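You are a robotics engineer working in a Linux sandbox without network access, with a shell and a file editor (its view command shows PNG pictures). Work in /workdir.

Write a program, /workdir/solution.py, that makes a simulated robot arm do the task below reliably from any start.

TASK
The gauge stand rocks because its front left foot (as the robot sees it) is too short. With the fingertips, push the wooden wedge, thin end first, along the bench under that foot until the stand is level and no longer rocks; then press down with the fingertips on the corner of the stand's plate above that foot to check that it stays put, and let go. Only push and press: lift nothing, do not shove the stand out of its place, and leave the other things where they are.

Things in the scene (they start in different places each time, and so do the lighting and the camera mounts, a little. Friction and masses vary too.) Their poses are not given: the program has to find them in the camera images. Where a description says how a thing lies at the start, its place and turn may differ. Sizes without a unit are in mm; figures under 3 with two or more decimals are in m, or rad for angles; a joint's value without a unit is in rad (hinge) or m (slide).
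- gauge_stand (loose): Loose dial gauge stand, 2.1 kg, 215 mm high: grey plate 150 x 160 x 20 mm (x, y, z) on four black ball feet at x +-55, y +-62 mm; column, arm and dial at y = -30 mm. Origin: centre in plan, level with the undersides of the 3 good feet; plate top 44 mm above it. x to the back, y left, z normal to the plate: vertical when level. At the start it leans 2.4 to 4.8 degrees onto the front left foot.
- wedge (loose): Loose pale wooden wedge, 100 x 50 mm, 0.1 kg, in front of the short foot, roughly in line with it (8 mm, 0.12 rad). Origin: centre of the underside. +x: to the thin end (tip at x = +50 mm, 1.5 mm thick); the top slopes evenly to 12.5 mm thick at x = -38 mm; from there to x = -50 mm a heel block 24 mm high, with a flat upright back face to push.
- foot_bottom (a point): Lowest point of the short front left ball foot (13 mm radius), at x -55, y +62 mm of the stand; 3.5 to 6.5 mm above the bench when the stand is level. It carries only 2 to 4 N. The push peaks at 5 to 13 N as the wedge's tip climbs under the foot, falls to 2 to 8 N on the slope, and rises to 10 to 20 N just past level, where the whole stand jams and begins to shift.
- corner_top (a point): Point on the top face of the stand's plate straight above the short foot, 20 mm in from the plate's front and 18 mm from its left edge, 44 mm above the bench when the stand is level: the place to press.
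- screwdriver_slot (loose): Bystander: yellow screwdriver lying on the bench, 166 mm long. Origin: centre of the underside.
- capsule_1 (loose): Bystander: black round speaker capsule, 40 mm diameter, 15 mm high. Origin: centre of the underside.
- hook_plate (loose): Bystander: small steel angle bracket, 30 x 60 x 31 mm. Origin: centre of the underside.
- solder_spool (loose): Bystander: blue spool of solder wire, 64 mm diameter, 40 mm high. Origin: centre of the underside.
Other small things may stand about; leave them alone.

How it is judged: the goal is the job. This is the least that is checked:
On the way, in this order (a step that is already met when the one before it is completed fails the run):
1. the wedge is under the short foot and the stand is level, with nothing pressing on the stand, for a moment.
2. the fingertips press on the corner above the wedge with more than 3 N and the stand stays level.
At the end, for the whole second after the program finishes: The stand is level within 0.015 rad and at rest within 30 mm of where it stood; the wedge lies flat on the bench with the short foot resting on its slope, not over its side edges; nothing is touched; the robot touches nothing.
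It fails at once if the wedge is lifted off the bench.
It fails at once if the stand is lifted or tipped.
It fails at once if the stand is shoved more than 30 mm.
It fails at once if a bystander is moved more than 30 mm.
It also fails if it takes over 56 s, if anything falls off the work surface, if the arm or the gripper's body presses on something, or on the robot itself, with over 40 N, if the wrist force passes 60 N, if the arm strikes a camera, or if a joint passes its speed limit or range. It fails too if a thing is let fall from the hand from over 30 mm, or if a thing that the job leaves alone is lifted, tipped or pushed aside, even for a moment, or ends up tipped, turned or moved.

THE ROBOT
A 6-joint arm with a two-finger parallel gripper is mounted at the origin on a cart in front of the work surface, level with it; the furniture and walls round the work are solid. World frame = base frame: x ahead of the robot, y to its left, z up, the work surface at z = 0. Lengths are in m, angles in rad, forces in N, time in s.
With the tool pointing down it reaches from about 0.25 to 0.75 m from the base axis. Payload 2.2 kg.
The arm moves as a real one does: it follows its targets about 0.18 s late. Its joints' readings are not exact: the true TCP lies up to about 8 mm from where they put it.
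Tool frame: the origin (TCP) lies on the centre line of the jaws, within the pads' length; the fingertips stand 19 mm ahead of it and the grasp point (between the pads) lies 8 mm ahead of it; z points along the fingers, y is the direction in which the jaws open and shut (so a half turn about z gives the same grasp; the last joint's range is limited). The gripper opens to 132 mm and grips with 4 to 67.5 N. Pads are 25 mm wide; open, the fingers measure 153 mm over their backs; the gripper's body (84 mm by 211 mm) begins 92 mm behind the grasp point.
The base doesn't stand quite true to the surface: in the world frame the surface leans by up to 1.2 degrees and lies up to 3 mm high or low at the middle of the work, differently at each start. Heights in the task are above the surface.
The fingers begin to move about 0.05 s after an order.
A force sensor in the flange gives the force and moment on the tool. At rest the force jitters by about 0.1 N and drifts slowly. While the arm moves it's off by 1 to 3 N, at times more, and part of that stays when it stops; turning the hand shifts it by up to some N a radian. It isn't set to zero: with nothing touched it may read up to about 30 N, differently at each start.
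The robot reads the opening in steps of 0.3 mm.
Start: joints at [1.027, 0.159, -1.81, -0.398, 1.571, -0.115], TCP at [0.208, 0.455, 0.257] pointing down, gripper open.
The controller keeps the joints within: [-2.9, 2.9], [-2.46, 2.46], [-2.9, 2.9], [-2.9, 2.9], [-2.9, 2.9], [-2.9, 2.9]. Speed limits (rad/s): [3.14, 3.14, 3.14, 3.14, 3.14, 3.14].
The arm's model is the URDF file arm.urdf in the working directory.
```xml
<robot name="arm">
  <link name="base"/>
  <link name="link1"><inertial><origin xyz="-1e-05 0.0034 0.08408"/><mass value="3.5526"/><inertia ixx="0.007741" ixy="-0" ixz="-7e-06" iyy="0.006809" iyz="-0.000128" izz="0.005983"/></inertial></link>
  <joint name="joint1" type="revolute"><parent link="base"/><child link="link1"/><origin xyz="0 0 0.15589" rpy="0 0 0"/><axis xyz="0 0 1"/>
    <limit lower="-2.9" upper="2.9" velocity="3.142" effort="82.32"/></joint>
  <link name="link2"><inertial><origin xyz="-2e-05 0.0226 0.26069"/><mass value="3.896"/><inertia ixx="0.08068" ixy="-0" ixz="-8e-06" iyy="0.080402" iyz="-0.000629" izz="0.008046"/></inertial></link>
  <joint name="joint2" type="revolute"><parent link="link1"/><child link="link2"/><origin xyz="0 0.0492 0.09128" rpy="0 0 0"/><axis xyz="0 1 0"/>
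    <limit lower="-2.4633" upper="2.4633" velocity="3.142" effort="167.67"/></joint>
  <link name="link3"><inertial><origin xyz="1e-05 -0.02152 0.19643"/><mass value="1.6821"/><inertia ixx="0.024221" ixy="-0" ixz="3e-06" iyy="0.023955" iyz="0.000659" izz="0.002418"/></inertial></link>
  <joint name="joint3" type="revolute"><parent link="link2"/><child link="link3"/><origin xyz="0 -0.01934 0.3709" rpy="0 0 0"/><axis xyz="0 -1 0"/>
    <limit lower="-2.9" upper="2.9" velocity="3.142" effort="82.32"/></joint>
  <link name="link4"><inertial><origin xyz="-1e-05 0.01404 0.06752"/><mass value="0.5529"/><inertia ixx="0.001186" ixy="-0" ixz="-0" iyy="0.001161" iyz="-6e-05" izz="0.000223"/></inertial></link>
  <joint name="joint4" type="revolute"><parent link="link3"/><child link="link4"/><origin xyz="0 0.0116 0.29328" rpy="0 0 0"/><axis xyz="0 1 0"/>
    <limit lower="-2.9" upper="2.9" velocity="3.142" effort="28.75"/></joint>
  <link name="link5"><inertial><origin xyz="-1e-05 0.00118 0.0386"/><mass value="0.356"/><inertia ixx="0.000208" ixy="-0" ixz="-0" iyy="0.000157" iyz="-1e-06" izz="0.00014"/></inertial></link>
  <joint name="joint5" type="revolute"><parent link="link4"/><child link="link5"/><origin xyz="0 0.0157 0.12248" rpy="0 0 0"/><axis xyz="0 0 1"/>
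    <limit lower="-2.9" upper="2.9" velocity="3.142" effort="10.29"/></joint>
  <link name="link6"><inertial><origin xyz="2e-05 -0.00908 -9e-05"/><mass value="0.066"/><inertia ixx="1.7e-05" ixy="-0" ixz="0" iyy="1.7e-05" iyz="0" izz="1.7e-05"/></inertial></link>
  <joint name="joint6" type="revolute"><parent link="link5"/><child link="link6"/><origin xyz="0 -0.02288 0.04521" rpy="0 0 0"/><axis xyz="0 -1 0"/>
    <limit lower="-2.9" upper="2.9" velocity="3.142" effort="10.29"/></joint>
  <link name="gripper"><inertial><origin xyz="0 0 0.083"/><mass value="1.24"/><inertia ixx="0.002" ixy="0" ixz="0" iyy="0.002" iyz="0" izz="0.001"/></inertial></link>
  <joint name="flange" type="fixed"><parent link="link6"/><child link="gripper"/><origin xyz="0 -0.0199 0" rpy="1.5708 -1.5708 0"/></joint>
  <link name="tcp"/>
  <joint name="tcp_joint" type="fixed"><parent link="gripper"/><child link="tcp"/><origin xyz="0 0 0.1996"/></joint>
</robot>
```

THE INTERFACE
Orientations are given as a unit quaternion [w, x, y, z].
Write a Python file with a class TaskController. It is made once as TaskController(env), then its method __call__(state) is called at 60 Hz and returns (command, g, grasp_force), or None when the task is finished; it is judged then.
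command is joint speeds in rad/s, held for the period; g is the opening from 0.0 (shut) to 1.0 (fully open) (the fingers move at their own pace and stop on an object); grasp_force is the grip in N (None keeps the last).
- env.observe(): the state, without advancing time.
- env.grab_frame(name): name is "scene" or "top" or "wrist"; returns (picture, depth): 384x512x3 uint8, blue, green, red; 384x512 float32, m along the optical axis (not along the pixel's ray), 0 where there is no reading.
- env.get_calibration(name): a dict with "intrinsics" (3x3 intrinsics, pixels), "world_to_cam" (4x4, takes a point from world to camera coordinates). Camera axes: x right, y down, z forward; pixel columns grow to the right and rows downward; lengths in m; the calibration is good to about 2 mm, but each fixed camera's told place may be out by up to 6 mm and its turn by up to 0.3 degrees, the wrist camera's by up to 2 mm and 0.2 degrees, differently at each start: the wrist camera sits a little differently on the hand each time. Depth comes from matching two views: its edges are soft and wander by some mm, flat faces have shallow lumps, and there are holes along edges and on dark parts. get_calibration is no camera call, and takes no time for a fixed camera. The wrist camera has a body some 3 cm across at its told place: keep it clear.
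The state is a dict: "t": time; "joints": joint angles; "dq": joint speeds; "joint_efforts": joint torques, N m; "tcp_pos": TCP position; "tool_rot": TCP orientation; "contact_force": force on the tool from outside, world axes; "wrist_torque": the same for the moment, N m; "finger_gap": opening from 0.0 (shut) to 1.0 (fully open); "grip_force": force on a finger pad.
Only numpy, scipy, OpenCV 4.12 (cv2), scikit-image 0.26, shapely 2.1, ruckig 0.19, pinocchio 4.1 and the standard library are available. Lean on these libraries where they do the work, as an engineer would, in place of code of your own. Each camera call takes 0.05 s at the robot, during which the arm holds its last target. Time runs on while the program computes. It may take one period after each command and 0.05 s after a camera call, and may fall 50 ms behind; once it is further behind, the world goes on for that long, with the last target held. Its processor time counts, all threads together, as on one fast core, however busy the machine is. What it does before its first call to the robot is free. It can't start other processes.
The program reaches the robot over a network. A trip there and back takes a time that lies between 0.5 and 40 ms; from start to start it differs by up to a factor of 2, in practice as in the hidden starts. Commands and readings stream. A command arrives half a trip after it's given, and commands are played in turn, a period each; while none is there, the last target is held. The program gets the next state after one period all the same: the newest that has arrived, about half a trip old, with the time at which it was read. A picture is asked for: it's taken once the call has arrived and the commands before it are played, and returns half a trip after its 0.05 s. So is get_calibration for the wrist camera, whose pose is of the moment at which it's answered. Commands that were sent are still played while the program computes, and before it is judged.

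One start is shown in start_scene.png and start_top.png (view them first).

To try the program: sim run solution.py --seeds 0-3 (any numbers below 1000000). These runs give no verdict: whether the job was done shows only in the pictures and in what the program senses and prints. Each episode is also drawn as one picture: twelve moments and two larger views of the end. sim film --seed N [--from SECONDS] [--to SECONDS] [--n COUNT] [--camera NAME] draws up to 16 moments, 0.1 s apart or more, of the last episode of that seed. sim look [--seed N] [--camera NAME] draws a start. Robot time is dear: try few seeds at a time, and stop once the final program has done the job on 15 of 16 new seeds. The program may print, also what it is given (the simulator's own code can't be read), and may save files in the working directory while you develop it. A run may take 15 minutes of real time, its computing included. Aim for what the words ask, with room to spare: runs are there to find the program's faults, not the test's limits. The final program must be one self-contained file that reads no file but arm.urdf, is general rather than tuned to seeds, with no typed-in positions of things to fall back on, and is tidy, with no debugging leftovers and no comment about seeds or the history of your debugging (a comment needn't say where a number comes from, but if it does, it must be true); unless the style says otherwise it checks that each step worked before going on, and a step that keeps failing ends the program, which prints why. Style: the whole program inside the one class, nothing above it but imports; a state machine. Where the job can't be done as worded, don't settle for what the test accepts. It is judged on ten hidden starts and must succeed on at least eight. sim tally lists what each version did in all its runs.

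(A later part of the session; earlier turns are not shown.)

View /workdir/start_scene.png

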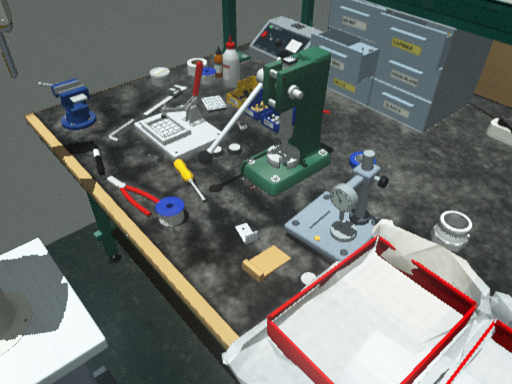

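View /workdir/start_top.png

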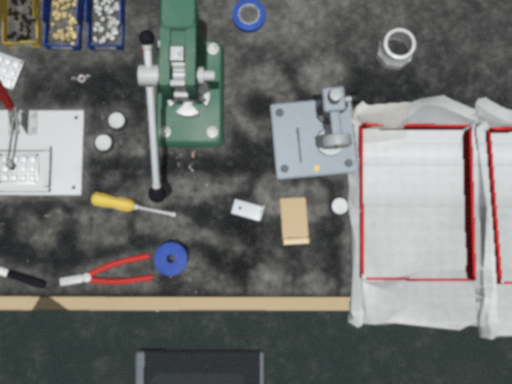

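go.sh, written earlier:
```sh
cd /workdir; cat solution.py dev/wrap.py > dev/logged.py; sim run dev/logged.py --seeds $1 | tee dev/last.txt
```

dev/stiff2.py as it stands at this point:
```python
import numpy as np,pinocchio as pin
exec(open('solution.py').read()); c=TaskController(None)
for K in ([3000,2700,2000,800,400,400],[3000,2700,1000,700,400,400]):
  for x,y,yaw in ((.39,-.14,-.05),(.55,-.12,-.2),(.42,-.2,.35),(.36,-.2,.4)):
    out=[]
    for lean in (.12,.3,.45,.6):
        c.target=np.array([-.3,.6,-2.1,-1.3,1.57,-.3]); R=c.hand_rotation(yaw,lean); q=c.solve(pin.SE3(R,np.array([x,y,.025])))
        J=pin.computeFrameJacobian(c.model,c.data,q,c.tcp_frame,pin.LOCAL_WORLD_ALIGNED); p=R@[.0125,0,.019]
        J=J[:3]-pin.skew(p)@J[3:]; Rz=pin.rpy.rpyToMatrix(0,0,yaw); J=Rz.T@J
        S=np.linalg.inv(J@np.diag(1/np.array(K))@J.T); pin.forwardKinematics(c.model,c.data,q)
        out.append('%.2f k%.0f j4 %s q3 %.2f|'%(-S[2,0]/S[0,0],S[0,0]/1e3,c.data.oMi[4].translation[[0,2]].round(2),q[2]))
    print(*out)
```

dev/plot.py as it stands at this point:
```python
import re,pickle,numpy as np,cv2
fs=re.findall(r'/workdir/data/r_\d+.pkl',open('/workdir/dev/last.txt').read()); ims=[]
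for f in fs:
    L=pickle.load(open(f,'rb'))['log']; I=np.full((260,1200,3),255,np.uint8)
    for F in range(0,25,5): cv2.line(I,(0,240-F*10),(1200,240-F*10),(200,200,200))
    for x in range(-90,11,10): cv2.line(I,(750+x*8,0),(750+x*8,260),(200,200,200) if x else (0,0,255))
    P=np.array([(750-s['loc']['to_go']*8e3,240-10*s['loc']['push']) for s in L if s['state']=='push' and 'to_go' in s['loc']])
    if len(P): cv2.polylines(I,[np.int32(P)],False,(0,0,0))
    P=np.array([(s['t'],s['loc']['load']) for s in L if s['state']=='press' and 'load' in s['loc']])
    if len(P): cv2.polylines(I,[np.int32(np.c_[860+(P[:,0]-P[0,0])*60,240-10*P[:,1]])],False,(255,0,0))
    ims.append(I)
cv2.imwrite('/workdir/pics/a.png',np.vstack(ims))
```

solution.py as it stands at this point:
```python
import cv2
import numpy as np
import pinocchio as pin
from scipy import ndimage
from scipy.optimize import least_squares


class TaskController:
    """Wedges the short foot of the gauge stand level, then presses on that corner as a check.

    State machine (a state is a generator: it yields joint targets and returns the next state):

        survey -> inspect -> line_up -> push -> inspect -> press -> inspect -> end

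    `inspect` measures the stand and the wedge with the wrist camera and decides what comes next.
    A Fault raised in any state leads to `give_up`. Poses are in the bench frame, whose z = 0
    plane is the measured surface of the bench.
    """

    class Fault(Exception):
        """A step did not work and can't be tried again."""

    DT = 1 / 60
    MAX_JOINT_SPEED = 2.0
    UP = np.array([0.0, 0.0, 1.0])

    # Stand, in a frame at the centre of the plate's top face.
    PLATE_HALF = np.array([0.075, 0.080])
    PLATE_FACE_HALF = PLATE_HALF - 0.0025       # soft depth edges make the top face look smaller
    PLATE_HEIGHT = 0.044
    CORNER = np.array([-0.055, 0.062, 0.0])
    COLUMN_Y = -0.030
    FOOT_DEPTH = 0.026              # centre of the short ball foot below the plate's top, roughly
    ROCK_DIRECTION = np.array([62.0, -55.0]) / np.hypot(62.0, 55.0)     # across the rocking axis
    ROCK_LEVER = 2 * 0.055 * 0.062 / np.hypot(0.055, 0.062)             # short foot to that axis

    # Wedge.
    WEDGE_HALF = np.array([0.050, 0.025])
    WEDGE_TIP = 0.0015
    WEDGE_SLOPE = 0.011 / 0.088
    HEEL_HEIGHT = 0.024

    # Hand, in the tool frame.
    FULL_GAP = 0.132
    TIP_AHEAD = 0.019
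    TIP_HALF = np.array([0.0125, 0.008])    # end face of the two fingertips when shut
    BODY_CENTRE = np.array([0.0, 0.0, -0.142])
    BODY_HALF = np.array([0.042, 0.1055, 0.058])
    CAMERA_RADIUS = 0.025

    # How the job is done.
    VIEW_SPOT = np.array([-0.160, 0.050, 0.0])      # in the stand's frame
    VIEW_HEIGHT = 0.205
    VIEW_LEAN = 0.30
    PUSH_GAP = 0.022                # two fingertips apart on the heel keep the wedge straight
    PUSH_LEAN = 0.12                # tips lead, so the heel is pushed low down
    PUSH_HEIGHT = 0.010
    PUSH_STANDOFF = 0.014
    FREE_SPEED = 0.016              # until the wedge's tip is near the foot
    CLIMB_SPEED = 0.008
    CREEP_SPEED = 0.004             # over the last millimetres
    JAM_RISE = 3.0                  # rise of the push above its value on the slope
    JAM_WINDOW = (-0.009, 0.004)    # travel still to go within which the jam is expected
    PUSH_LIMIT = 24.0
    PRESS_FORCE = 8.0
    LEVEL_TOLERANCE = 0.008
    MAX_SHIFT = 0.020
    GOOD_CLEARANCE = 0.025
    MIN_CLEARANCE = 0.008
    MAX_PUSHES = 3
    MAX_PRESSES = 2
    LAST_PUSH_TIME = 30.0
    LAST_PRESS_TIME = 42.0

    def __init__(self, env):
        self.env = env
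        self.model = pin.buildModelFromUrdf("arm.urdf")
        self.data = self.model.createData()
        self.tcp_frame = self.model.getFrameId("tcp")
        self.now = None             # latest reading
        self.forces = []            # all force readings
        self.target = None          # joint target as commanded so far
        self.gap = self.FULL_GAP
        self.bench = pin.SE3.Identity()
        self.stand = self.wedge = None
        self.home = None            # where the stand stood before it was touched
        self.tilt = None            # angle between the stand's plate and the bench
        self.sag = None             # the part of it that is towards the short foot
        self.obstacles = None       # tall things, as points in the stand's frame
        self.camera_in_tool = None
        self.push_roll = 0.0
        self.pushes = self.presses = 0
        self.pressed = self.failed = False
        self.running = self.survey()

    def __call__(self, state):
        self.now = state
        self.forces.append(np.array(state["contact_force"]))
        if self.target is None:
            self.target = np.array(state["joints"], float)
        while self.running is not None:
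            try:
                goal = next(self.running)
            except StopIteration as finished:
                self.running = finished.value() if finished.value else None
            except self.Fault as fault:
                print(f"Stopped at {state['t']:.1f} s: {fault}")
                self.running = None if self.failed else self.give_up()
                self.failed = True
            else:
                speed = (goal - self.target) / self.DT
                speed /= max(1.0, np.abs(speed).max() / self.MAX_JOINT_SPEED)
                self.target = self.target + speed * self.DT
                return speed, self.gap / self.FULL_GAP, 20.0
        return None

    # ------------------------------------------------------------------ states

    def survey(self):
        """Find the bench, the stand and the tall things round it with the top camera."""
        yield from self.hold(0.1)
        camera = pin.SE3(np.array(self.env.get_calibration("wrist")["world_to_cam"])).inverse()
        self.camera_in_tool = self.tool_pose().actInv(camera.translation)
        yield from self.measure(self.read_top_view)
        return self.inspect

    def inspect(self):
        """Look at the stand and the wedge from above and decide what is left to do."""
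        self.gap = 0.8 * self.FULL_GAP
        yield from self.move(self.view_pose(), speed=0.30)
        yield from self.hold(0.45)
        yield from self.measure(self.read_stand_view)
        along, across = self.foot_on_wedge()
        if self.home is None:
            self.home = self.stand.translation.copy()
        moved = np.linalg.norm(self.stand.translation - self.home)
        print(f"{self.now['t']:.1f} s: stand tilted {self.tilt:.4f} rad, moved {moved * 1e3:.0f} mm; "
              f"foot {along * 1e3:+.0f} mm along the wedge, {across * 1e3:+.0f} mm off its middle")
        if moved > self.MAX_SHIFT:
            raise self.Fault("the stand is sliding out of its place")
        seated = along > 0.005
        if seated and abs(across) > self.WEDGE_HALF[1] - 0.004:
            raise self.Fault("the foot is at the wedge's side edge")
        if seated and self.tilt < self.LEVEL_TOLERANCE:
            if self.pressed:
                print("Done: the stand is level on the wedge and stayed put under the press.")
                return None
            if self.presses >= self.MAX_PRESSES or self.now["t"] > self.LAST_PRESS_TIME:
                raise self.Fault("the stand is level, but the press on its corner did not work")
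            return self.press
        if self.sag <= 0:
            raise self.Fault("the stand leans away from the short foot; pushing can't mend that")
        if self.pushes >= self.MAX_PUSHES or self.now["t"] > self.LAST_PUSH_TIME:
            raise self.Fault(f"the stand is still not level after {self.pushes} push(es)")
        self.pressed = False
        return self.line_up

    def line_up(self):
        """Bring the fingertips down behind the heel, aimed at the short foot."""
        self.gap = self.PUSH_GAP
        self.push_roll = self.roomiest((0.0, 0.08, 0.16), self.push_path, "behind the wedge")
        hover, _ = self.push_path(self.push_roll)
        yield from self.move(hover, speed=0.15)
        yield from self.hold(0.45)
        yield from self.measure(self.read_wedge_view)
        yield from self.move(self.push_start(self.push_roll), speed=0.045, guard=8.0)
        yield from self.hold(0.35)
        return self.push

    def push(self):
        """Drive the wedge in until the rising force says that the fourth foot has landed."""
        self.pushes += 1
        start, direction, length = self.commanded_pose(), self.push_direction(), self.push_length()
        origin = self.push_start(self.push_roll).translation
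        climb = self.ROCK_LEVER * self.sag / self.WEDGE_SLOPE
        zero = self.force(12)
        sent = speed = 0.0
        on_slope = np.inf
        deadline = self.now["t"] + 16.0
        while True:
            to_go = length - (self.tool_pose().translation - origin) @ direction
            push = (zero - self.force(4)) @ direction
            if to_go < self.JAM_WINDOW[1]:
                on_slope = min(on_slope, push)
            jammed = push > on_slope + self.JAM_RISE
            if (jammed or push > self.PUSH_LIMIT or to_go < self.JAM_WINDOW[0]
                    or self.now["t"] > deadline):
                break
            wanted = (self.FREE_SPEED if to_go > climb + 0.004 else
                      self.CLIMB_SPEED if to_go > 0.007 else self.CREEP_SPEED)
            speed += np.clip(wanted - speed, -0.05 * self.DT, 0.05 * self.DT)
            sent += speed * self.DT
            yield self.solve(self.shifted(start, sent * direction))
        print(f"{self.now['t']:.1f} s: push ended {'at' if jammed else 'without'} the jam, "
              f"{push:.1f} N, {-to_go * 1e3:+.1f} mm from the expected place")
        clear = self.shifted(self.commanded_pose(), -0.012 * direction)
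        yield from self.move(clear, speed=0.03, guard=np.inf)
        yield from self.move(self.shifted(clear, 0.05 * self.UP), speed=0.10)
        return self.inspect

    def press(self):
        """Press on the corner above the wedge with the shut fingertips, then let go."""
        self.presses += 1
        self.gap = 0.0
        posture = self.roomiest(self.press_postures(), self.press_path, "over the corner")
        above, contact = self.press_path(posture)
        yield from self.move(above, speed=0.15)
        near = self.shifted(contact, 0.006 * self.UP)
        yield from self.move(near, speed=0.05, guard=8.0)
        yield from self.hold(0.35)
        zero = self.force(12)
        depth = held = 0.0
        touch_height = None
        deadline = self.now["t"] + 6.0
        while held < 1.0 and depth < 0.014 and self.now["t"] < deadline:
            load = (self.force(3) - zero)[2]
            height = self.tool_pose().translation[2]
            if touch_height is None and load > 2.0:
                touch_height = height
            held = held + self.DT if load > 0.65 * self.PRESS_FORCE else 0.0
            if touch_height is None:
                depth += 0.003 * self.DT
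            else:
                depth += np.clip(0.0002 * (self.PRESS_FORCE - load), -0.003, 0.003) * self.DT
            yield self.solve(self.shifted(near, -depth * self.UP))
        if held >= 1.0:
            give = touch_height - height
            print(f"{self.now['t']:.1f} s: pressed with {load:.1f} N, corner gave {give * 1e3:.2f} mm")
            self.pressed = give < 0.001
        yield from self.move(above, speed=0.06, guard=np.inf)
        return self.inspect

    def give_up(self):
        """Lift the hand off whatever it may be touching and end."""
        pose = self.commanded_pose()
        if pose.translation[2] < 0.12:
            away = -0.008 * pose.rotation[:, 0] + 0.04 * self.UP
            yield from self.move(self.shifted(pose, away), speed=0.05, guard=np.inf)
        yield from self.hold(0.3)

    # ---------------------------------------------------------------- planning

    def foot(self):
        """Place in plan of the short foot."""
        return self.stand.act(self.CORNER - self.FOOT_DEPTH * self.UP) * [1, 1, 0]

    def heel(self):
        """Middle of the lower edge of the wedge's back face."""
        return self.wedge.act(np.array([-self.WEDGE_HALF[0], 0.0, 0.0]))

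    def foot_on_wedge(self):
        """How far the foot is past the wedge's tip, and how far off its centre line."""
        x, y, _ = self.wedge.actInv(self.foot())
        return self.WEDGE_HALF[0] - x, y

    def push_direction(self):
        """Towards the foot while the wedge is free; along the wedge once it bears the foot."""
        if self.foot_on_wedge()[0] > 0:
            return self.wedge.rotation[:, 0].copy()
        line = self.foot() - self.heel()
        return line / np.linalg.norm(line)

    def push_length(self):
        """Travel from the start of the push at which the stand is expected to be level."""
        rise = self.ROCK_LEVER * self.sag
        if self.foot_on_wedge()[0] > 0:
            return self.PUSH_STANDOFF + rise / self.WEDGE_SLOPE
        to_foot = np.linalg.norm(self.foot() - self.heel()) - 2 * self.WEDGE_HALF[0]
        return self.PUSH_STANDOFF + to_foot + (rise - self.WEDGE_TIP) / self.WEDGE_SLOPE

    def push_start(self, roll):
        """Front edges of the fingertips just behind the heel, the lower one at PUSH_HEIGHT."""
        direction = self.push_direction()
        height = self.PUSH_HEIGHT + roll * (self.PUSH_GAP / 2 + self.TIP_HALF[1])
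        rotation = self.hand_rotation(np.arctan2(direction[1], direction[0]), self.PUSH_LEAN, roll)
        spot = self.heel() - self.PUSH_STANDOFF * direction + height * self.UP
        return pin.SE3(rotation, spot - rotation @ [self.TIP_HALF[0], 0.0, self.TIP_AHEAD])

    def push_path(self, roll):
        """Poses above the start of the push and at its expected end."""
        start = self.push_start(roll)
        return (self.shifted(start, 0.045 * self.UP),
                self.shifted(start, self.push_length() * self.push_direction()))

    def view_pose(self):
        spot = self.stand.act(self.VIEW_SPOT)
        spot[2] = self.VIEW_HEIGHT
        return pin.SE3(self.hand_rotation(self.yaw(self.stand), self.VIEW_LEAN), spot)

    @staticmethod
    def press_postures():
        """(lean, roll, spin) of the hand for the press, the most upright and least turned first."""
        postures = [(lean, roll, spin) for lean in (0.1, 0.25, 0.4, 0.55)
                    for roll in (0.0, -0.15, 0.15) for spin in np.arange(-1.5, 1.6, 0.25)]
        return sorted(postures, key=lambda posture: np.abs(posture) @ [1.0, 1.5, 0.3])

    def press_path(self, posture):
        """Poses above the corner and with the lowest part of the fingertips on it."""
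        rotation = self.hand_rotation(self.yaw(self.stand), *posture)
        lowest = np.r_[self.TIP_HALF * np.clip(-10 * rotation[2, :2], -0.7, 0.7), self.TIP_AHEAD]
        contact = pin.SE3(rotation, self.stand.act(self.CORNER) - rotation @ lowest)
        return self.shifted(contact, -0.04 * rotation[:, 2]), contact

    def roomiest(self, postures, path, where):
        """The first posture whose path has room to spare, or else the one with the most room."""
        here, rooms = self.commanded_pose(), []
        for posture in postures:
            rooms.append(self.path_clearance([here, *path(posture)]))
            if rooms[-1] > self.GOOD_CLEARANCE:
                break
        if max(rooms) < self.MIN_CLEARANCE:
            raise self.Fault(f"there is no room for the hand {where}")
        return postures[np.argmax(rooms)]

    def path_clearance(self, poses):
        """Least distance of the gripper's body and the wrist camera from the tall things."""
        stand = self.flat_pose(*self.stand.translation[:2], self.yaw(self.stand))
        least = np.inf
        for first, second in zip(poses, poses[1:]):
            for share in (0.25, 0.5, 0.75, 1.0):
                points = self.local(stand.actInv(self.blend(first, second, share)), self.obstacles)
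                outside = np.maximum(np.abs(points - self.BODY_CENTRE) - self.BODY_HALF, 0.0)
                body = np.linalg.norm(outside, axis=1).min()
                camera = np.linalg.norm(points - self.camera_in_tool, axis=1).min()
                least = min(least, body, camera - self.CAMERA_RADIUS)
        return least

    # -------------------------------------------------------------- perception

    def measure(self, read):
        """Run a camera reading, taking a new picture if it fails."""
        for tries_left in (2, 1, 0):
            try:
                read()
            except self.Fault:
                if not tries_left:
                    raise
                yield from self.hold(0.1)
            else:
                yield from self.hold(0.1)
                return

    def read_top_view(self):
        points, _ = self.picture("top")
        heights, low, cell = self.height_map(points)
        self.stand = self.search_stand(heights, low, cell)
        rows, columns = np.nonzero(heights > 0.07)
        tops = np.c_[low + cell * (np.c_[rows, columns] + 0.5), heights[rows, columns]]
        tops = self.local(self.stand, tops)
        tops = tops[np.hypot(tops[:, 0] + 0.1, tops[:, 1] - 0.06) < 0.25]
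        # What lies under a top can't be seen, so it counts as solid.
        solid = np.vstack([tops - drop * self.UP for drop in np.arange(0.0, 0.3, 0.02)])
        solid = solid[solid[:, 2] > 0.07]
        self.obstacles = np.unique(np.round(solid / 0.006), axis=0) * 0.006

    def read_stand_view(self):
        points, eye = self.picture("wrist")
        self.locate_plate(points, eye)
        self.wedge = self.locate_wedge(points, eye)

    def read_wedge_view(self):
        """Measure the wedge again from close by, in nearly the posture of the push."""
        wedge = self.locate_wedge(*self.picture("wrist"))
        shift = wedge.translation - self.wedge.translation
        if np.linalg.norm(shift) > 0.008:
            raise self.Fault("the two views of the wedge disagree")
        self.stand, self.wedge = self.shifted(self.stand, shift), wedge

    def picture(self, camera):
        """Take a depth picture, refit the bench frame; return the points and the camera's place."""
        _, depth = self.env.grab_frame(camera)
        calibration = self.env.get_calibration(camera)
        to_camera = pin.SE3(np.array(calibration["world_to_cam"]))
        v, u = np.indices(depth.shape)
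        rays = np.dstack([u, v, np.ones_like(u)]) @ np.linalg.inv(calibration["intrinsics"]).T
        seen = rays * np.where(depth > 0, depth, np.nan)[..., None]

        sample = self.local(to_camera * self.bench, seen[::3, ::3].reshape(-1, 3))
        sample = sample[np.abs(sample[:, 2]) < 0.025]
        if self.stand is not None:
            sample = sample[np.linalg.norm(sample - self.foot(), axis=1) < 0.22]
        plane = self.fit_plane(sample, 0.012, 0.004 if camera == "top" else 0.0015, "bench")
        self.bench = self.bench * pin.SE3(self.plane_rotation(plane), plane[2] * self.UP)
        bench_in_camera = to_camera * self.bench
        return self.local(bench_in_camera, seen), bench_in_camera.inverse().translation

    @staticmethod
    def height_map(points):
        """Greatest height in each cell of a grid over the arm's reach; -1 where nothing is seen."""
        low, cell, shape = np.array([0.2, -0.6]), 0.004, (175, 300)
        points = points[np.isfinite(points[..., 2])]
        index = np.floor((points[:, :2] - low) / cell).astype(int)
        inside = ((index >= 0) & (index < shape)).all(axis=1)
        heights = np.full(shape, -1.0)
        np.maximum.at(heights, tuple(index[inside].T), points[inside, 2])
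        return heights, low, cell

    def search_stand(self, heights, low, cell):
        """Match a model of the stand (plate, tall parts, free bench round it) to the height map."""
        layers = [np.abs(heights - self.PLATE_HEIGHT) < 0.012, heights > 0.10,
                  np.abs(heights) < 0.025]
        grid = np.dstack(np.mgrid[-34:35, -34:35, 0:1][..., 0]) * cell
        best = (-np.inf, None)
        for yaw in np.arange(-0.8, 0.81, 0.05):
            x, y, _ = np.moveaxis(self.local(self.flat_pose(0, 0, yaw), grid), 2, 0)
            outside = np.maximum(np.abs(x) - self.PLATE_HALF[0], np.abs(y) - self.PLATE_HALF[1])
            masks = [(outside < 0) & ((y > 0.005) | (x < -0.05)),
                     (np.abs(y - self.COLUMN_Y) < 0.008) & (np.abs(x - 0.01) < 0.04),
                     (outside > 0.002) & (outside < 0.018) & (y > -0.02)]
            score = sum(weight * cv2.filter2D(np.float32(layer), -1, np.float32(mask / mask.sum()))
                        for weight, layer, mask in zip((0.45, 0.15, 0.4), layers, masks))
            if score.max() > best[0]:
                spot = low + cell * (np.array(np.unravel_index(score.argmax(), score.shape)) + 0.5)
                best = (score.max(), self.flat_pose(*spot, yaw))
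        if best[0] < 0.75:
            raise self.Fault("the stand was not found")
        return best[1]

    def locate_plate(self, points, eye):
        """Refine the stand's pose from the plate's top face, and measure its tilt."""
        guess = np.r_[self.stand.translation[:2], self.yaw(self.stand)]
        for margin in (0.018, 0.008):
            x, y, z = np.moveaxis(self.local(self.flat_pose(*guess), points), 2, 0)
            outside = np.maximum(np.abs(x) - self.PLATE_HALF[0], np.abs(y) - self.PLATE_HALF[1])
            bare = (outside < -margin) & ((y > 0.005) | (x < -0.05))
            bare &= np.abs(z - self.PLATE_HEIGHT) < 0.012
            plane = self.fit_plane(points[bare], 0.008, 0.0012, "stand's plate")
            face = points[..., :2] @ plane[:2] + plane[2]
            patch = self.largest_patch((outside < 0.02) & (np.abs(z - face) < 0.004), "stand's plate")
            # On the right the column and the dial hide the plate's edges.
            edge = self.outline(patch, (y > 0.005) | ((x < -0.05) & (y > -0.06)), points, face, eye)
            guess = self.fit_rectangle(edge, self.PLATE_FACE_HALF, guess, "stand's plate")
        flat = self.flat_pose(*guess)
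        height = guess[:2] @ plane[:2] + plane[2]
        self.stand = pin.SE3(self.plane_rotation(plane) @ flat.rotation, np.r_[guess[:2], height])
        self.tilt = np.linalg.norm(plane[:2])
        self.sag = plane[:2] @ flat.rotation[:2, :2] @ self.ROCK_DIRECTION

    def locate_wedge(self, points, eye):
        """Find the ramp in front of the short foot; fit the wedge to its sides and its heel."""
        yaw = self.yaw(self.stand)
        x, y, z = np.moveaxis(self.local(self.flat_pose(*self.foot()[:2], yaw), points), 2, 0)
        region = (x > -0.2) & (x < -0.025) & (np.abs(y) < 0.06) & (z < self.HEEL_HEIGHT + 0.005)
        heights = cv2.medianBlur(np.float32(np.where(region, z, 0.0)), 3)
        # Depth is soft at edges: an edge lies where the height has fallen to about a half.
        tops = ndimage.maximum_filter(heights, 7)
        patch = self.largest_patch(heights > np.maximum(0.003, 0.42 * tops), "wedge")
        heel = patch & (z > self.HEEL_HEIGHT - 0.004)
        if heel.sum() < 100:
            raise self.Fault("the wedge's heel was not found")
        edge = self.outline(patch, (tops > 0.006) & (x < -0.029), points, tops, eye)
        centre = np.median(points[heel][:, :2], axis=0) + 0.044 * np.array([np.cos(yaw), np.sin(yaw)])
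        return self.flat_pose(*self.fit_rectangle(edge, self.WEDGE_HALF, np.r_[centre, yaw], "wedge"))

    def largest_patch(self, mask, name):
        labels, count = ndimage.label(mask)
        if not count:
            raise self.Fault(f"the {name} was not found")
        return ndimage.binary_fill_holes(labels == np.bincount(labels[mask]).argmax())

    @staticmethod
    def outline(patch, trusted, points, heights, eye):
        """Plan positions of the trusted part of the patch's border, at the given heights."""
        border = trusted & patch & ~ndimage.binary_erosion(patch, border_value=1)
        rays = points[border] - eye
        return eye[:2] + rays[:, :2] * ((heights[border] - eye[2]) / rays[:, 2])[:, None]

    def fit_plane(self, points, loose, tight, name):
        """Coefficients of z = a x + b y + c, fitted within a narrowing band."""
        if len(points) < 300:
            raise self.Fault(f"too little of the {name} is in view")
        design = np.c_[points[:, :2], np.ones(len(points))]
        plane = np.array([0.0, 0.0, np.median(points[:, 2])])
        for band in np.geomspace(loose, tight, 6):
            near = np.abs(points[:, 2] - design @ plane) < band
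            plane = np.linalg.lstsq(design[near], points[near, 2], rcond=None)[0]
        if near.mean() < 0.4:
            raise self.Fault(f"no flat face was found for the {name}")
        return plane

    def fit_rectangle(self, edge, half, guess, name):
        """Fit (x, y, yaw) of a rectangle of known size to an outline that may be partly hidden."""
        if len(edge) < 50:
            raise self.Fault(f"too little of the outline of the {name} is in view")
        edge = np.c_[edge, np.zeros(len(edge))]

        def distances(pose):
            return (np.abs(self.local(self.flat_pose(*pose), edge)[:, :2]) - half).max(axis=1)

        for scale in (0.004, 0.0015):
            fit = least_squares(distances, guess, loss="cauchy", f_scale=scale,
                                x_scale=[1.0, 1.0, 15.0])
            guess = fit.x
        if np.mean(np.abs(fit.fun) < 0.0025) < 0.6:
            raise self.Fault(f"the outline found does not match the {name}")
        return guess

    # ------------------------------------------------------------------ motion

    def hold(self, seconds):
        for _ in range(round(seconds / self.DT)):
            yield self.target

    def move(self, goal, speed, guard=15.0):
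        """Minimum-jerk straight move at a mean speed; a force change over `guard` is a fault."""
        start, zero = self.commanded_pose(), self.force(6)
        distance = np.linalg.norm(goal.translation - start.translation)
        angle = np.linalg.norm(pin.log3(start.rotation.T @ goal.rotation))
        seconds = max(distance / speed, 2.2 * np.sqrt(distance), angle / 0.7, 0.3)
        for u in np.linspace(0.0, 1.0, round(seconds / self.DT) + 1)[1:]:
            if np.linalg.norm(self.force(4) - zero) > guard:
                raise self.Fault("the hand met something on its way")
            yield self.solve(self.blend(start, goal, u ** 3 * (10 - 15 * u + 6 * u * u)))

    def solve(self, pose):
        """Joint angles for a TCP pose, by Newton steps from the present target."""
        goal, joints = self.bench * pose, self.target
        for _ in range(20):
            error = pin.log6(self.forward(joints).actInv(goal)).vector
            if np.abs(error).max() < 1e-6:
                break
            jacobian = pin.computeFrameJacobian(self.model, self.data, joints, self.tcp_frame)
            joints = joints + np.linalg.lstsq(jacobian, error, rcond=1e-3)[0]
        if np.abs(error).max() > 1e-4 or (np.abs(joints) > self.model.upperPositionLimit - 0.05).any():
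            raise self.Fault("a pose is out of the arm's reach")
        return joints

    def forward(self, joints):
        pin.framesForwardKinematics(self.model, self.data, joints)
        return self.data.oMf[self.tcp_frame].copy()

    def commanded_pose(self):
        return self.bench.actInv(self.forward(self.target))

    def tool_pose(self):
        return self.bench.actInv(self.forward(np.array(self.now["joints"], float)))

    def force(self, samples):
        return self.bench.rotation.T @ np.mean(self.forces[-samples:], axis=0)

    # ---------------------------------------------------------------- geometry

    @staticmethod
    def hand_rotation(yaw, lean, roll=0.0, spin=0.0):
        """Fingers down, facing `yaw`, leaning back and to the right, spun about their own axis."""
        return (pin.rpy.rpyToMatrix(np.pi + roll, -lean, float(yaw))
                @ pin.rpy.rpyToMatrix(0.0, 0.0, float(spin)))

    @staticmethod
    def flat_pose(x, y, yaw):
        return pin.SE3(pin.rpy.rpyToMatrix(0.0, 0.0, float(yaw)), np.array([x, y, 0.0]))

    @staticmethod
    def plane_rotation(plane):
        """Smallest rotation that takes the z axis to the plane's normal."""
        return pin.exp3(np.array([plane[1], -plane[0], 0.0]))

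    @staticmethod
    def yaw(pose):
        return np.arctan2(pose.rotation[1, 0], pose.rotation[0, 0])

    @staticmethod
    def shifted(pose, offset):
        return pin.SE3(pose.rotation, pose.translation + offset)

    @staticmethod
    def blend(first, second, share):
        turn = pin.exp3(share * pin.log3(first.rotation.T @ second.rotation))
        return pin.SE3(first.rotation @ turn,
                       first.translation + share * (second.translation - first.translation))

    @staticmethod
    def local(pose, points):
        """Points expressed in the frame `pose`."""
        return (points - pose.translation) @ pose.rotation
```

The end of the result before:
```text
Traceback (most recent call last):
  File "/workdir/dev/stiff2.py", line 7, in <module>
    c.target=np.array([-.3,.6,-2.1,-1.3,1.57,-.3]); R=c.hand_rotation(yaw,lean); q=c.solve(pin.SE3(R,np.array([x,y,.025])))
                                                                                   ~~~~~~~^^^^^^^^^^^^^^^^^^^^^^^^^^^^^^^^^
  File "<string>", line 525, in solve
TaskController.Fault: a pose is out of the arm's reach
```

```bash
cd /workdir; sed -i 's/c=TaskController(None)/c=TaskController(None); c.model.upperPositionLimit=np.full(6,9.)/; s/(.12,.3,.45,.6)/(.12,.3,.4,.5)/; s/q3 %.2f|/q %s|/; s/,q\[2\]))/,q[2:4].round(2)))/' dev/stiff2.py; python dev/stiff2.py
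```

```text
1.10 k14 j4 [0.21 0.25] q [-2.52 -1.72]| 0.88 k15 j4 [0.17 0.21] q [-2.63 -2.19]| 0.75 k16 j4 [0.16 0.19] q [-2.67 -2.47]| 0.63 k20 j4 [0.14 0.17] q [-2.69 -2.73]|
0.85 k18 j4 [0.36 0.25] q [-2.  -1.3]| 0.75 k21 j4 [0.32 0.21] q [-2.13 -1.69]| 0.68 k22 j4 [0.31 0.18] q [-2.17 -1.9 ]| 0.61 k23 j4 [0.29 0.16] q [-2.2  -2.12]|
1.14 k11 j4 [0.25 0.25] q [-2.32 -1.47]| 1.00 k13 j4 [0.22 0.23] q [-2.41 -1.72]| 0.90 k15 j4 [0.2  0.22] q [-2.45 -1.85]| 0.81 k17 j4 [0.19 0.2 ] q [-2.48 -1.98]|
1.22 k9 j4 [0.2  0.26] q [-2.5 -1.6]| 1.07 k11 j4 [0.17 0.24] q [-2.57 -1.82]| 0.97 k13 j4 [0.15 0.23] q [-2.6  -1.93]| 0.88 k15 j4 [0.14 0.22] q [-2.63 -2.03]|
1.24 k9 j4 [0.21 0.25] q [-2.52 -1.72]| 0.96 k8 j4 [0.17 0.21] q [-2.63 -2.19]| 0.80 k9 j4 [0.16 0.19] q [-2.67 -2.47]| 0.66 k11 j4 [0.14 0.17] q [-2.69 -2.73]|
0.99 k13 j4 [0.36 0.25] q [-2.  -1.3]| 0.88 k13 j4 [0.32 0.21] q [-2.13 -1.69]| 0.80 k13 j4 [0.31 0.18] q [-2.17 -1.9 ]| 0.72 k13 j4 [0.29 0.16] q [-2.2  -2.12]|
1.17 k8 j4 [0.25 0.25] q [-2.32 -1.47]| 1.01 k10 j4 [0.22 0.23] q [-2.41 -1.72]| 0.90 k11 j4 [0.2  0.22] q [-2.45 -1.85]| 0.80 k12 j4 [0.19 0.2 ] q [-2.48 -1.98]|
1.17 k7 j4 [0.2  0.26] q [-2.5 -1.6]| 1.01 k9 j4 [0.17 0.24] q [-2.57 -1.82]| 0.91 k10 j4 [0.15 0.23] q [-2.6  -1.93]| 0.82 k12 j4 [0.14 0.22] q [-2.63 -2.03]|
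```

```bash
cd /workdir; python - <<'E'
s=open('solution.py').read()
def rep(a,b):
    global s
    assert s.count(a)==1,a
    s=s.replace(a,b)
rep("CLIMB_SPEED = 0.008","CLIMB_SPEED = 0.007")
rep("    PUSH_LIMIT = 24.0\n","""    PUSH_LIMIT = 24.0
    FLEX_RELIEF = 0.00006           # m per N of push; offsets part of the wrist's downward flex
    HOLD_DOWN = 0.3                 # least downward force on the heel, as a share of the push
""")
rep("sent = speed = 0.0","sent = speed = sink = 0.0")
rep('''            push = (zero - self.force(4)) @ direction
''','''            exerted = zero - self.force(4)
            push, down = exerted @ direction, -exerted[2]
''')
rep('''            yield self.solve(self.shifted(start, sent * direction))
''','''            # The pads grip the heel: dragging it down adds friction, dragging it up would lift it.
            if push > 2.5:
                sink = np.clip(sink + 0.0003 * (self.HOLD_DOWN * push - down) * self.DT, 0.0, 0.002)
            rise = self.FLEX_RELIEF * max(push, 0.0) - sink
            yield self.solve(self.shifted(start, sent * direction + rise * self.UP))
''')
open('solution.py','w').write(s)
s=open('dev/plot.py').read()
rep("    P=np.array([(s['t']","""    for key,col,k in (('down',(0,0,255),10),('rise',(0,160,0),5e4)):
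        P=np.array([(750-s['loc']['to_go']*8e3,220-k*s['loc'][key]) for s in L if s['state']=='push' and key in s['loc']])
        if len(P): cv2.polylines(I,[np.int32(P)],False,col)
    P=np.array([(s['t']""")
s=s.replace("240-","220-")
open('dev/plot.py','w').write(s)
E
bash dev/go.sh 101,11,104 | grep -v '^      '; python dev/plot.py
```

View /workdir/pics/a.png

```text
seed 101: ran (26.02 s, 0.44 s of it while the program computed)
  peaks (forces smoothed over 0.04 s; joint_speed as a share of its limit): {'wrist_N': 21.62, 'joint_speed': 0.57}
  printed:
    3.4 s: stand tilted 0.0615 rad, moved 0 mm; foot -21 mm along the wedge, -4 mm off its middle
    15.1 s: push ended at the jam, 7.2 N, +3.0 mm from the expected place
    17.5 s: stand tilted 0.0015 rad, moved 2 mm; foot +29 mm along the wedge, +0 mm off its middle
    22.6 s: pressed with 7.6 N, corner gave 0.51 mm
    24.7 s: stand tilted 0.0021 rad, moved 2 mm; foot +29 mm along the wedge, -1 mm off its middle
    Done: the stand is level on the wedge and stayed put under the press.
    /workdir/data/r_14595604.pkl
seed 11: ran (25.99 s, 0.47 s of it while the program computed)
  peaks (forces smoothed over 0.04 s; joint_speed as a share of its limit): {'wrist_N': 12.41, 'joint_speed': 0.5}
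  printed:
    3.3 s: stand tilted 0.0457 rad, moved 0 mm; foot -22 mm along the wedge, -0 mm off its middle
    13.7 s: push ended at the jam, 8.5 N, +3.3 mm from the expected place
    16.0 s: stand tilted 0.0022 rad, moved 1 mm; foot +19 mm along the wedge, +1 mm off its middle
    21.6 s: pressed with 8.1 N, corner gave 0.27 mm
    24.7 s: stand tilted 0.0034 rad, moved 1 mm; foot +19 mm along the wedge, +0 mm off its middle
    Done: the stand is level on the wedge and stayed put under the press.
    /workdir/data/r_14595516.pkl
seed 104: ran (27.51 s, 0.5 s of it while the program computed)
  peaks (forces smoothed over 0.04 s; joint_speed as a share of its limit): {'wrist_N': 24.86, 'joint_speed': 0.52}
  printed:
    3.3 s: stand tilted 0.0544 rad, moved 0 mm; foot -28 mm along the wedge, -5 mm off its middle
    15.0 s: push ended at the jam, 9.5 N, +2.6 mm from the expected place
    17.4 s: stand tilted 0.0022 rad, moved 2 mm; foot +24 mm along the wedge, -0 mm off its middle
    23.4 s: pressed with 7.0 N, corner gave 0.32 mm
    26.2 s: stand tilted 0.0028 rad, moved 2 mm; foot +23 mm along the wedge, -1 mm off its middle
    Done: the stand is level on the wedge and stayed put under the press.
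    /workdir/data/r_14597120.pkl
seed 11 drawn, picture: /workdir/pics/film_59_11.png
seed 101 drawn, picture: /workdir/pics/film_59_101.png
seed 104 drawn, picture: /workdir/pics/film_59_104.png
3 run
```

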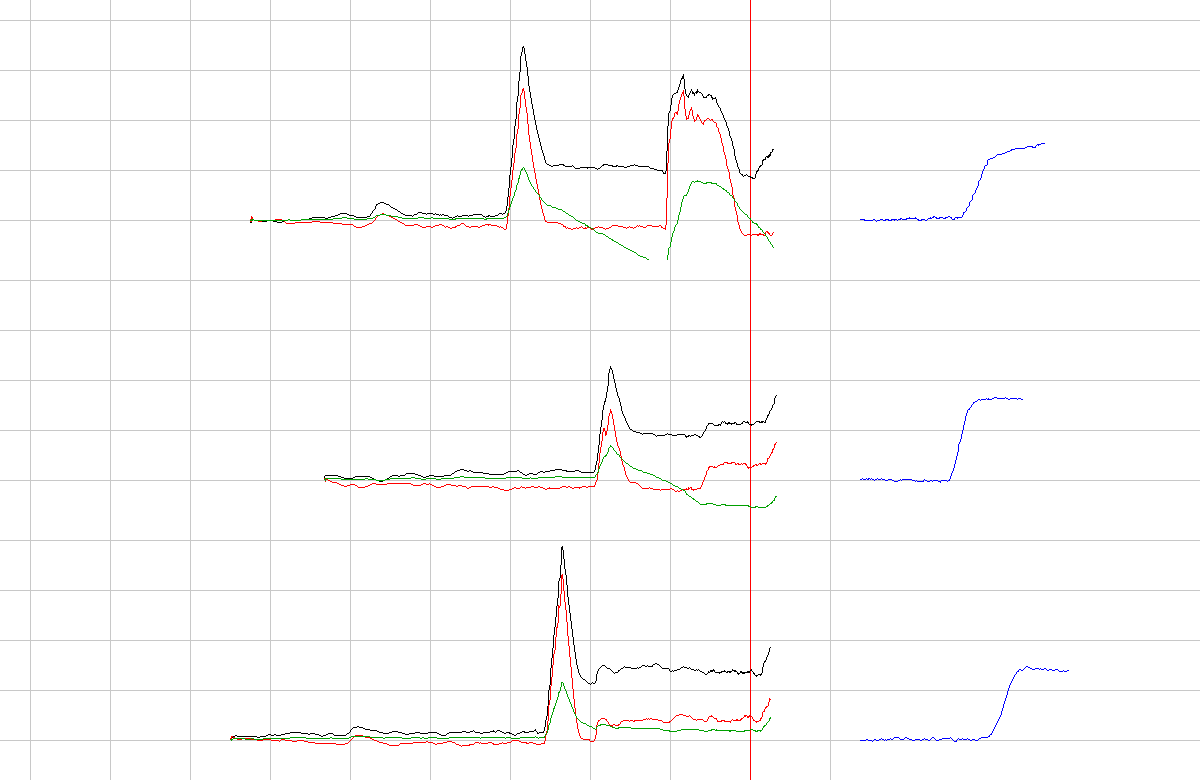

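```bash
cd /workdir; cat > dev/j.py <<'E'
import pickle,numpy as np,sys
np.set_printoptions(linewidth=200,suppress=True)
L=pickle.load(open(sys.argv[1],'rb'))['log']; S=[s for s in L if s['state']=='push' and 'rise' in s['loc']]
for s in S[100::8]:
    l=s['loc']; print('%.2f togo %.1f push %.1f down %.1f rise %.2f z %.2f'%(s['t'],l['to_go']*1e3,l['push'],l['down'],l['rise']*1e3,s['tcp_pos'][2]*1e3),((s['joints']-S[100]['joints'])*1e3).round(1)[:5],s['joint_efforts'][1:4].round(1))
E
python dev/j.py data/r_14595604.pkl;python dev/j.py data/r_14595516.pkl
```

```text
7.98 togo 41.1 push 0.7 down -0.7 rise 0.04 z 22.41 [0. 0. 0. 0. 0.] [-28.7   6.8  -1.8]
8.12 togo 39.6 push 0.6 down -0.7 rise 0.03 z 22.43 [ 1.9 -0.8  5.1  5.8 -0.2] [-28.8   6.8  -1.8]
8.25 togo 38.5 push 0.5 down -0.5 rise 0.03 z 22.45 [ 3.1 -1.4  8.7  9.9 -0.4] [-28.8   6.9  -1.8]
8.38 togo 37.6 push 0.3 down -0.8 rise 0.02 z 22.46 [ 4.2 -1.9 11.8 13.5 -0.6] [-28.9   7.   -1.8]
8.52 togo 36.6 push 0.4 down -0.6 rise 0.02 z 22.47 [ 5.3 -2.4 15.  17.  -0.6] [-28.9   7.   -1.8]
8.65 togo 35.7 push 0.4 down -0.5 rise 0.03 z 22.46 [ 6.3 -2.7 18.1 20.4 -0.8] [-28.9   7.1  -1.8]
8.78 togo 34.7 push 0.5 down -0.7 rise 0.03 z 22.49 [ 7.4 -3.1 21.2 23.9 -0.9] [-29.    7.1  -1.8]
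8.92 togo 33.8 push 0.6 down -0.7 rise 0.03 z 22.48 [ 8.4 -3.5 24.3 27.4 -1. ] [-29.    7.1  -1.8]
9.05 togo 32.9 push 0.4 down -0.5 rise 0.02 z 22.48 [ 9.5 -3.9 27.4 30.9 -1.1] [-29.    7.2  -1.8]
9.18 togo 31.9 push 0.4 down -0.5 rise 0.02 z 22.52 [10.5 -4.3 30.5 34.2 -1.2] [-29.1   7.2  -1.8]
9.32 togo 31.0 push 0.6 down -0.7 rise 0.04 z 22.54 [11.6 -4.7 33.6 37.6 -1.4] [-29.1   7.3  -1.8]
9.45 togo 30.3 push 2.0 down 0.2 rise 0.12 z 22.46 [12.6 -5.1 36.4 41.2 -1.8] [-29.    7.9  -1.9]
9.58 togo 29.8 push 5.4 down 3.4 rise 0.33 z 22.39 [13.4 -5.7 38.6 45.  -2.5] [-28.5   9.3  -2. ]
9.72 togo 29.5 push 8.5 down 6.0 rise 0.51 z 22.40 [14.2 -7.  40.7 49.4 -3.2] [-28.1  10.4  -2.1]
9.85 togo 29.1 push 11.6 down 8.5 rise 0.69 z 22.39 [15.  -8.3 42.8 54.  -4. ] [-27.7  11.5  -2.3]
9.98 togo 28.8 push 14.2 down 10.8 rise 0.85 z 22.41 [15.7 -9.6 44.9 58.4 -4.7] [-27.4  12.5  -2.4]
10.12 togo 28.5 push 16.9 down 12.8 rise 1.01 z 22.38 [ 16.5 -10.8  47.   62.9  -5.5] [-27.1  13.6  -2.6]
10.25 togo 27.2 push 11.3 down 6.2 rise 0.68 z 22.53 [ 17.6 -11.4  51.1  67.3  -5.3] [-28.7  11.5  -2.7]
10.38 togo 25.3 push 5.6 down -0.2 rise 0.30 z 22.80 [ 19.1 -11.3  56.   70.3  -5.2] [-25.5  10.1  -2.8]
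10.52 togo 23.9 push 5.5 down -0.4 rise 0.22 z 23.08 [ 20.3 -11.3  59.4  72.   -5.2] [-22.7  10.2  -2.8]
10.65 togo 22.8 push 5.4 down -0.8 rise 0.12 z 23.20 [ 21.3 -11.3  62.5  74.3  -5.1] [-21.9  10.2  -2.8]
10.78 togo 21.8 push 5.2 down -0.9 rise 0.01 z 23.23 [ 22.3 -11.3  65.7  77.   -5.2] [-21.2  10.2  -2.8]
10.92 togo 20.8 push 5.2 down -0.8 rise -0.08 z 23.26 [ 23.2 -11.3  68.8  79.8  -5.2] [-20.5  10.2  -2.7]
11.05 togo 19.8 push 5.3 down -0.9 rise -0.17 z 23.31 [ 24.2 -11.3  71.9  82.6  -5.2] [-19.8  10.2  -2.8]
11.18 togo 18.8 push 5.2 down -0.8 rise -0.27 z 23.33 [ 25.2 -11.3  75.1  85.3  -5.2] [-19.2  10.2  -2.7]
11.32 togo 17.7 push 5.5 down -0.8 rise -0.35 z 23.40 [ 26.2 -11.3  78.2  88.   -5.2] [-18.6  10.2  -2.7]
11.45 togo 16.7 push 5.4 down -0.6 rise -0.45 z 23.44 [ 27.1 -11.3  81.3  90.8  -5.1] [-17.9  10.3  -2.7]
11.58 togo 15.7 push 5.3 down -0.7 rise -0.54 z 23.51 [ 28.  -11.4  84.4  93.6  -5.1] [-17.2  10.3  -2.7]
11.72 togo 14.7 push 5.4 down -0.8 rise -0.63 z 23.51 [ 29.1 -11.3  87.5  96.4  -5.2] [-16.5  10.3  -2.7]
11.85 togo 13.7 push 5.4 down -0.6 rise -0.72 z 23.63 [ 30.  -11.3  90.7  99.   -5.1] [-14.9  10.4  -2.7]
11.98 togo 12.2 push 5.2 down -0.6 rise -0.82 z 23.94 [ 31.1 -11.3  94.4 101.   -5.2] [-7.4 10.4 -2.7]
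12.12 togo 11.0 push 5.0 down -0.7 rise -0.92 z 23.47 [ 32.2  -9.3  98.3 102.9  -5.1] [-8.4 10.1 -2.7]
12.25 togo 10.4 push 6.2 down 1.2 rise -0.93 z 22.57 [ 33.1  -6.7 101.5 105.1  -5.3] [-8.3 10.6 -2.5]
12.38 togo 9.9 push 11.3 down 8.8 rise -0.47 z 22.48 [ 33.6  -6.5 103.4 107.   -5.4] [-8.5 11.9 -2.1]
12.52 togo 9.3 push 12.7 down 10.7 rise -0.13 z 22.28 [ 34.2  -6.5 106.3 110.9  -5.5] [-12.2  12.   -2.1]
12.65 togo 8.7 push 13.7 down 12.1 rise 0.22 z 22.04 [ 35.   -6.6 109.2 115.1  -5.6] [-15.6  12.2  -1.9]
12.78 togo 8.0 push 12.8 down 10.7 rise 0.49 z 21.75 [ 35.8  -6.5 112.3 119.6  -5.6] [-19.4  11.8  -2. ]
12.92 togo 7.2 push 12.9 down 10.9 rise 0.77 z 21.55 [ 36.6  -6.5 115.7 124.   -5.6] [-21.8  11.9  -2. ]
13.05 togo 6.5 push 12.8 down 10.5 rise 0.77 z 21.35 [ 37.6  -6.5 118.8 128.   -5.6] [-23.9  11.9  -2. ]
13.18 togo 5.8 push 12.3 down 9.7 rise 0.74 z 21.28 [ 38.4  -6.5 121.5 131.3  -5.6] [-24.4  11.7  -2.1]
13.32 togo 5.2 push 12.6 down 10.2 rise 0.76 z 21.28 [ 39.   -6.5 123.5 133.3  -5.6] [-24.2  11.9  -2.1]
13.45 togo 4.6 push 12.1 down 9.9 rise 0.73 z 21.29 [ 39.6  -6.5 125.3 135.1  -5.5] [-24.1  11.8  -2.1]
13.58 togo 4.0 push 11.7 down 9.3 rise 0.70 z 21.32 [ 40.1  -6.5 127.3 136.9  -5.5] [-23.9  11.7  -2.1]
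13.72 togo 3.4 push 10.7 down 7.6 rise 0.64 z 21.36 [ 40.7  -6.5 129.2 138.7  -5.5] [-23.4  11.5  -2.2]
13.85 togo 2.7 push 9.0 down 5.0 rise 0.54 z 21.40 [ 41.4  -6.4 131.4 140.5  -5.4] [-22.7  11.1  -2.3]
13.98 togo 2.0 push 6.9 down 2.0 rise 0.42 z 21.50 [ 42.1  -6.5 133.5 142.3  -5.3] [-21.6  10.8  -2.5]
14.12 togo 1.3 push 4.9 down -0.7 rise 0.24 z 21.55 [ 42.9  -6.4 135.6 144.1  -5.2] [-20.2  10.4  -2.7]
14.25 togo 0.5 push 4.5 down -1.5 rise 0.11 z 21.69 [ 43.7  -6.3 137.6 145.2  -5.1] [-22.8  10.4  -2.7]
14.38 togo -0.3 push 4.2 down -1.5 rise -0.02 z 21.91 [ 44.3  -6.3 139.4 146.1  -5.2] [-24.9  10.5  -2.7]
14.52 togo -0.9 push 4.9 down -1.5 rise -0.09 z 22.00 [ 44.9  -6.3 141.  147.4  -5.2] [-26.3  10.7  -2.8]
14.65 togo -1.3 push 5.4 down -1.4 rise -0.18 z 22.00 [ 45.3  -6.3 142.6 148.9  -5.2] [-27.1  11.   -2.9]
14.78 togo -1.8 push 6.0 down -1.5 rise -0.27 z 22.04 [ 45.8  -6.3 144.2 150.4  -5.2] [-26.1  11.4  -3. ]
14.92 togo -2.3 push 6.3 down -1.3 rise -0.39 z 22.04 [ 46.2  -6.3 145.7 152.1  -5.2] [-25.   11.6  -3.1]
15.05 togo -2.7 push 6.7 down -1.6 rise -0.50 z 22.04 [ 46.6  -6.3 147.3 153.7  -5.2] [-23.8  12.   -3.3]
7.83 togo 31.7 push 0.5 down -0.8 rise 0.03 z 21.76 [0. 0. 0. 0. 0.] [-29.2   7.8  -1.8]
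7.97 togo 29.9 push 0.8 down -0.9 rise 0.05 z 21.81 [ 1.5 -0.2  6.   5.9 -0.1] [-29.3   7.7  -1.8]
8.10 togo 28.7 push 0.8 down -0.7 rise 0.05 z 21.79 [ 2.5 -0.3  9.9 10.  -0.3] [-29.4   7.9  -1.8]
8.23 togo 27.7 push 0.6 down -0.7 rise 0.04 z 21.83 [ 3.3 -0.4 13.3 13.3 -0.3] [-29.4   8.   -1.8]
8.37 togo 26.7 push 0.5 down -0.8 rise 0.03 z 21.81 [ 4.1 -0.4 16.5 16.5 -0.5] [-29.4   8.   -1.8]
8.50 togo 25.8 push 0.8 down -0.8 rise 0.05 z 21.80 [ 4.8 -0.4 19.7 19.7 -0.5] [-29.6   8.1  -1.8]
8.63 togo 24.9 push 0.9 down -0.8 rise 0.06 z 21.80 [ 5.6 -0.4 22.8 22.8 -0.6] [-29.7   8.1  -1.8]
8.77 togo 23.9 push 1.0 down -0.9 rise 0.06 z 21.79 [ 6.4 -0.4 26.  25.9 -0.6] [-29.9   8.1  -1.8]
8.90 togo 23.0 push 1.0 down -0.7 rise 0.06 z 21.81 [ 7.2 -0.4 29.2 29.1 -0.8] [-30.    8.2  -1.8]
9.03 togo 22.1 push 0.8 down -0.8 rise 0.05 z 21.77 [ 7.9 -0.3 32.3 32.3 -0.9] [-30.    8.2  -1.8]
9.17 togo 21.1 push 0.8 down -0.7 rise 0.05 z 21.81 [ 8.6 -0.4 35.5 35.4 -0.9] [-30.    8.2  -1.8]
9.30 togo 20.2 push 0.7 down -0.7 rise 0.04 z 21.84 [ 9.4 -0.4 38.6 38.4 -1. ] [-29.7   8.3  -1.8]
9.43 togo 19.3 push 1.1 down -0.5 rise 0.07 z 21.84 [10.2 -0.4 41.8 41.5 -1.2] [-29.5   8.5  -1.9]
9.57 togo 18.8 push 4.3 down 2.4 rise 0.26 z 21.70 [10.7 -0.4 44.2 44.8 -1.7] [-29.6   9.6  -1.9]
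9.70 togo 18.3 push 7.1 down 4.9 rise 0.43 z 21.48 [11.4 -0.5 46.7 48.6 -2.2] [-31.1  10.6  -2. ]
9.83 togo 17.9 push 8.5 down 4.7 rise 0.51 z 21.46 [12.  -1.4 49.1 53.2 -2.6] [-29.   11.4  -2.4]
9.97 togo 17.4 push 11.4 down 7.0 rise 0.68 z 21.47 [12.6 -2.  51.4 57.  -3.1] [-28.7  12.3  -2.5]
10.10 togo 16.3 push 8.1 down 3.1 rise 0.48 z 21.54 [13.4 -2.2 55.1 60.8 -3. ] [-29.3  11.3  -2.6]
10.23 togo 15.1 push 5.2 down -0.1 rise 0.28 z 21.68 [14.2 -2.1 58.9 63.9 -2.9] [-27.4  10.8  -2.7]
10.37 togo 13.5 push 4.6 down -0.8 rise 0.17 z 22.15 [15.1 -2.1 62.7 65.4 -2.9] [-24.3  10.7  -2.6]
10.50 togo 11.8 push 4.5 down -1.0 rise 0.07 z 22.64 [16.  -2.1 66.6 67.  -2.9] [-20.6  10.7  -2.6]
10.63 togo 10.6 push 4.5 down -1.0 rise -0.02 z 22.89 [16.7 -2.1 70.  69.4 -2.9] [-16.1  10.7  -2.6]
10.77 togo 9.4 push 4.4 down -1.0 rise -0.12 z 23.13 [17.5 -2.1 73.3 71.7 -2.9] [-11.   10.8  -2.6]
10.90 togo 8.3 push 4.6 down -0.9 rise -0.21 z 23.24 [18.2 -1.9 76.5 74.1 -2.9] [-7.4 10.7 -2.5]
11.03 togo 7.7 push 4.4 down -0.9 rise -0.30 z 22.37 [18.8  0.5 79.8 76.7 -2.6] [-9.  10.8 -2.6]
11.17 togo 7.0 push 4.4 down -1.0 rise -0.39 z 21.78 [19.4  2.2 82.9 79.2 -2.5] [-9.1 10.7 -2.6]
11.30 togo 6.1 push 4.2 down -0.8 rise -0.49 z 21.52 [20.2  3.2 86.2 81.7 -2.5] [-9.  10.7 -2.6]
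11.43 togo 5.4 push 5.3 down 0.8 rise -0.48 z 21.43 [20.8  3.8 88.5 83.3 -2.5] [-8.5 10.8 -2.4]
11.57 togo 4.8 push 5.6 down 1.4 rise -0.48 z 21.46 [21.2  4.  90.4 84.9 -2.5] [-8.4 10.9 -2.4]
11.70 togo 4.3 push 5.5 down 1.2 rise -0.50 z 21.45 [21.6  4.1 92.2 86.6 -2.5] [-8.3 10.9 -2.4]
11.83 togo 3.7 push 5.5 down 1.5 rise -0.51 z 21.45 [22.   4.3 94.1 88.2 -2.4] [-8.3 10.9 -2.4]
11.97 togo 3.2 push 5.8 down 1.7 rise -0.50 z 21.45 [22.4  4.5 95.9 89.8 -2.4] [-8.4 10.9 -2.4]
12.10 togo 2.6 push 5.7 down 1.6 rise -0.50 z 21.46 [22.8  4.6 97.7 91.4 -2.5] [-8.4 11.  -2.4]
12.23 togo 2.1 push 5.6 down 1.7 rise -0.51 z 21.46 [23.2  4.7 99.5 93.1 -2.4] [-8.4 11.  -2.4]
12.37 togo 1.6 push 5.5 down 1.6 rise -0.51 z 21.43 [ 23.6   5.  101.3  94.8  -2.4] [-8.4 11.  -2.4]
12.50 togo 1.0 push 5.7 down 1.6 rise -0.51 z 21.45 [ 24.    5.1 103.1  96.4  -2.4] [-8.4 11.  -2.4]
12.63 togo 0.5 push 5.7 down 1.6 rise -0.51 z 21.44 [ 24.4   5.3 104.9  98.   -2.5] [-8.4 11.  -2.4]
12.77 togo -0.0 push 5.6 down 1.2 rise -0.54 z 21.43 [ 24.8   5.4 106.7  99.7  -2.5] [-8.4 11.  -2.4]
12.90 togo -0.6 push 5.7 down 1.5 rise -0.54 z 21.45 [ 25.2   5.6 108.6 101.2  -2.5] [-8.4 11.  -2.4]
13.03 togo -1.1 push 5.9 down 1.6 rise -0.54 z 21.44 [ 25.6   5.8 110.4 102.8  -2.4] [-8.4 11.1 -2.3]
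13.17 togo -1.7 push 5.8 down 1.7 rise -0.55 z 21.44 [ 26.    6.  112.3 104.4  -2.5] [-8.4 11.1 -2.4]
13.30 togo -2.2 push 6.4 down 2.0 rise -0.52 z 21.41 [ 26.3   6.2 114.  106.1  -2.5] [-8.4 11.2 -2.4]
13.43 togo -2.6 push 6.9 down 2.5 rise -0.47 z 21.41 [ 26.6   6.2 115.6 107.8  -2.5] [-8.2 11.5 -2.4]
13.57 togo -3.0 push 7.8 down 3.4 rise -0.39 z 21.39 [ 27.    6.2 117.2 109.7  -2.5] [-8.3 11.7 -2.4]
```

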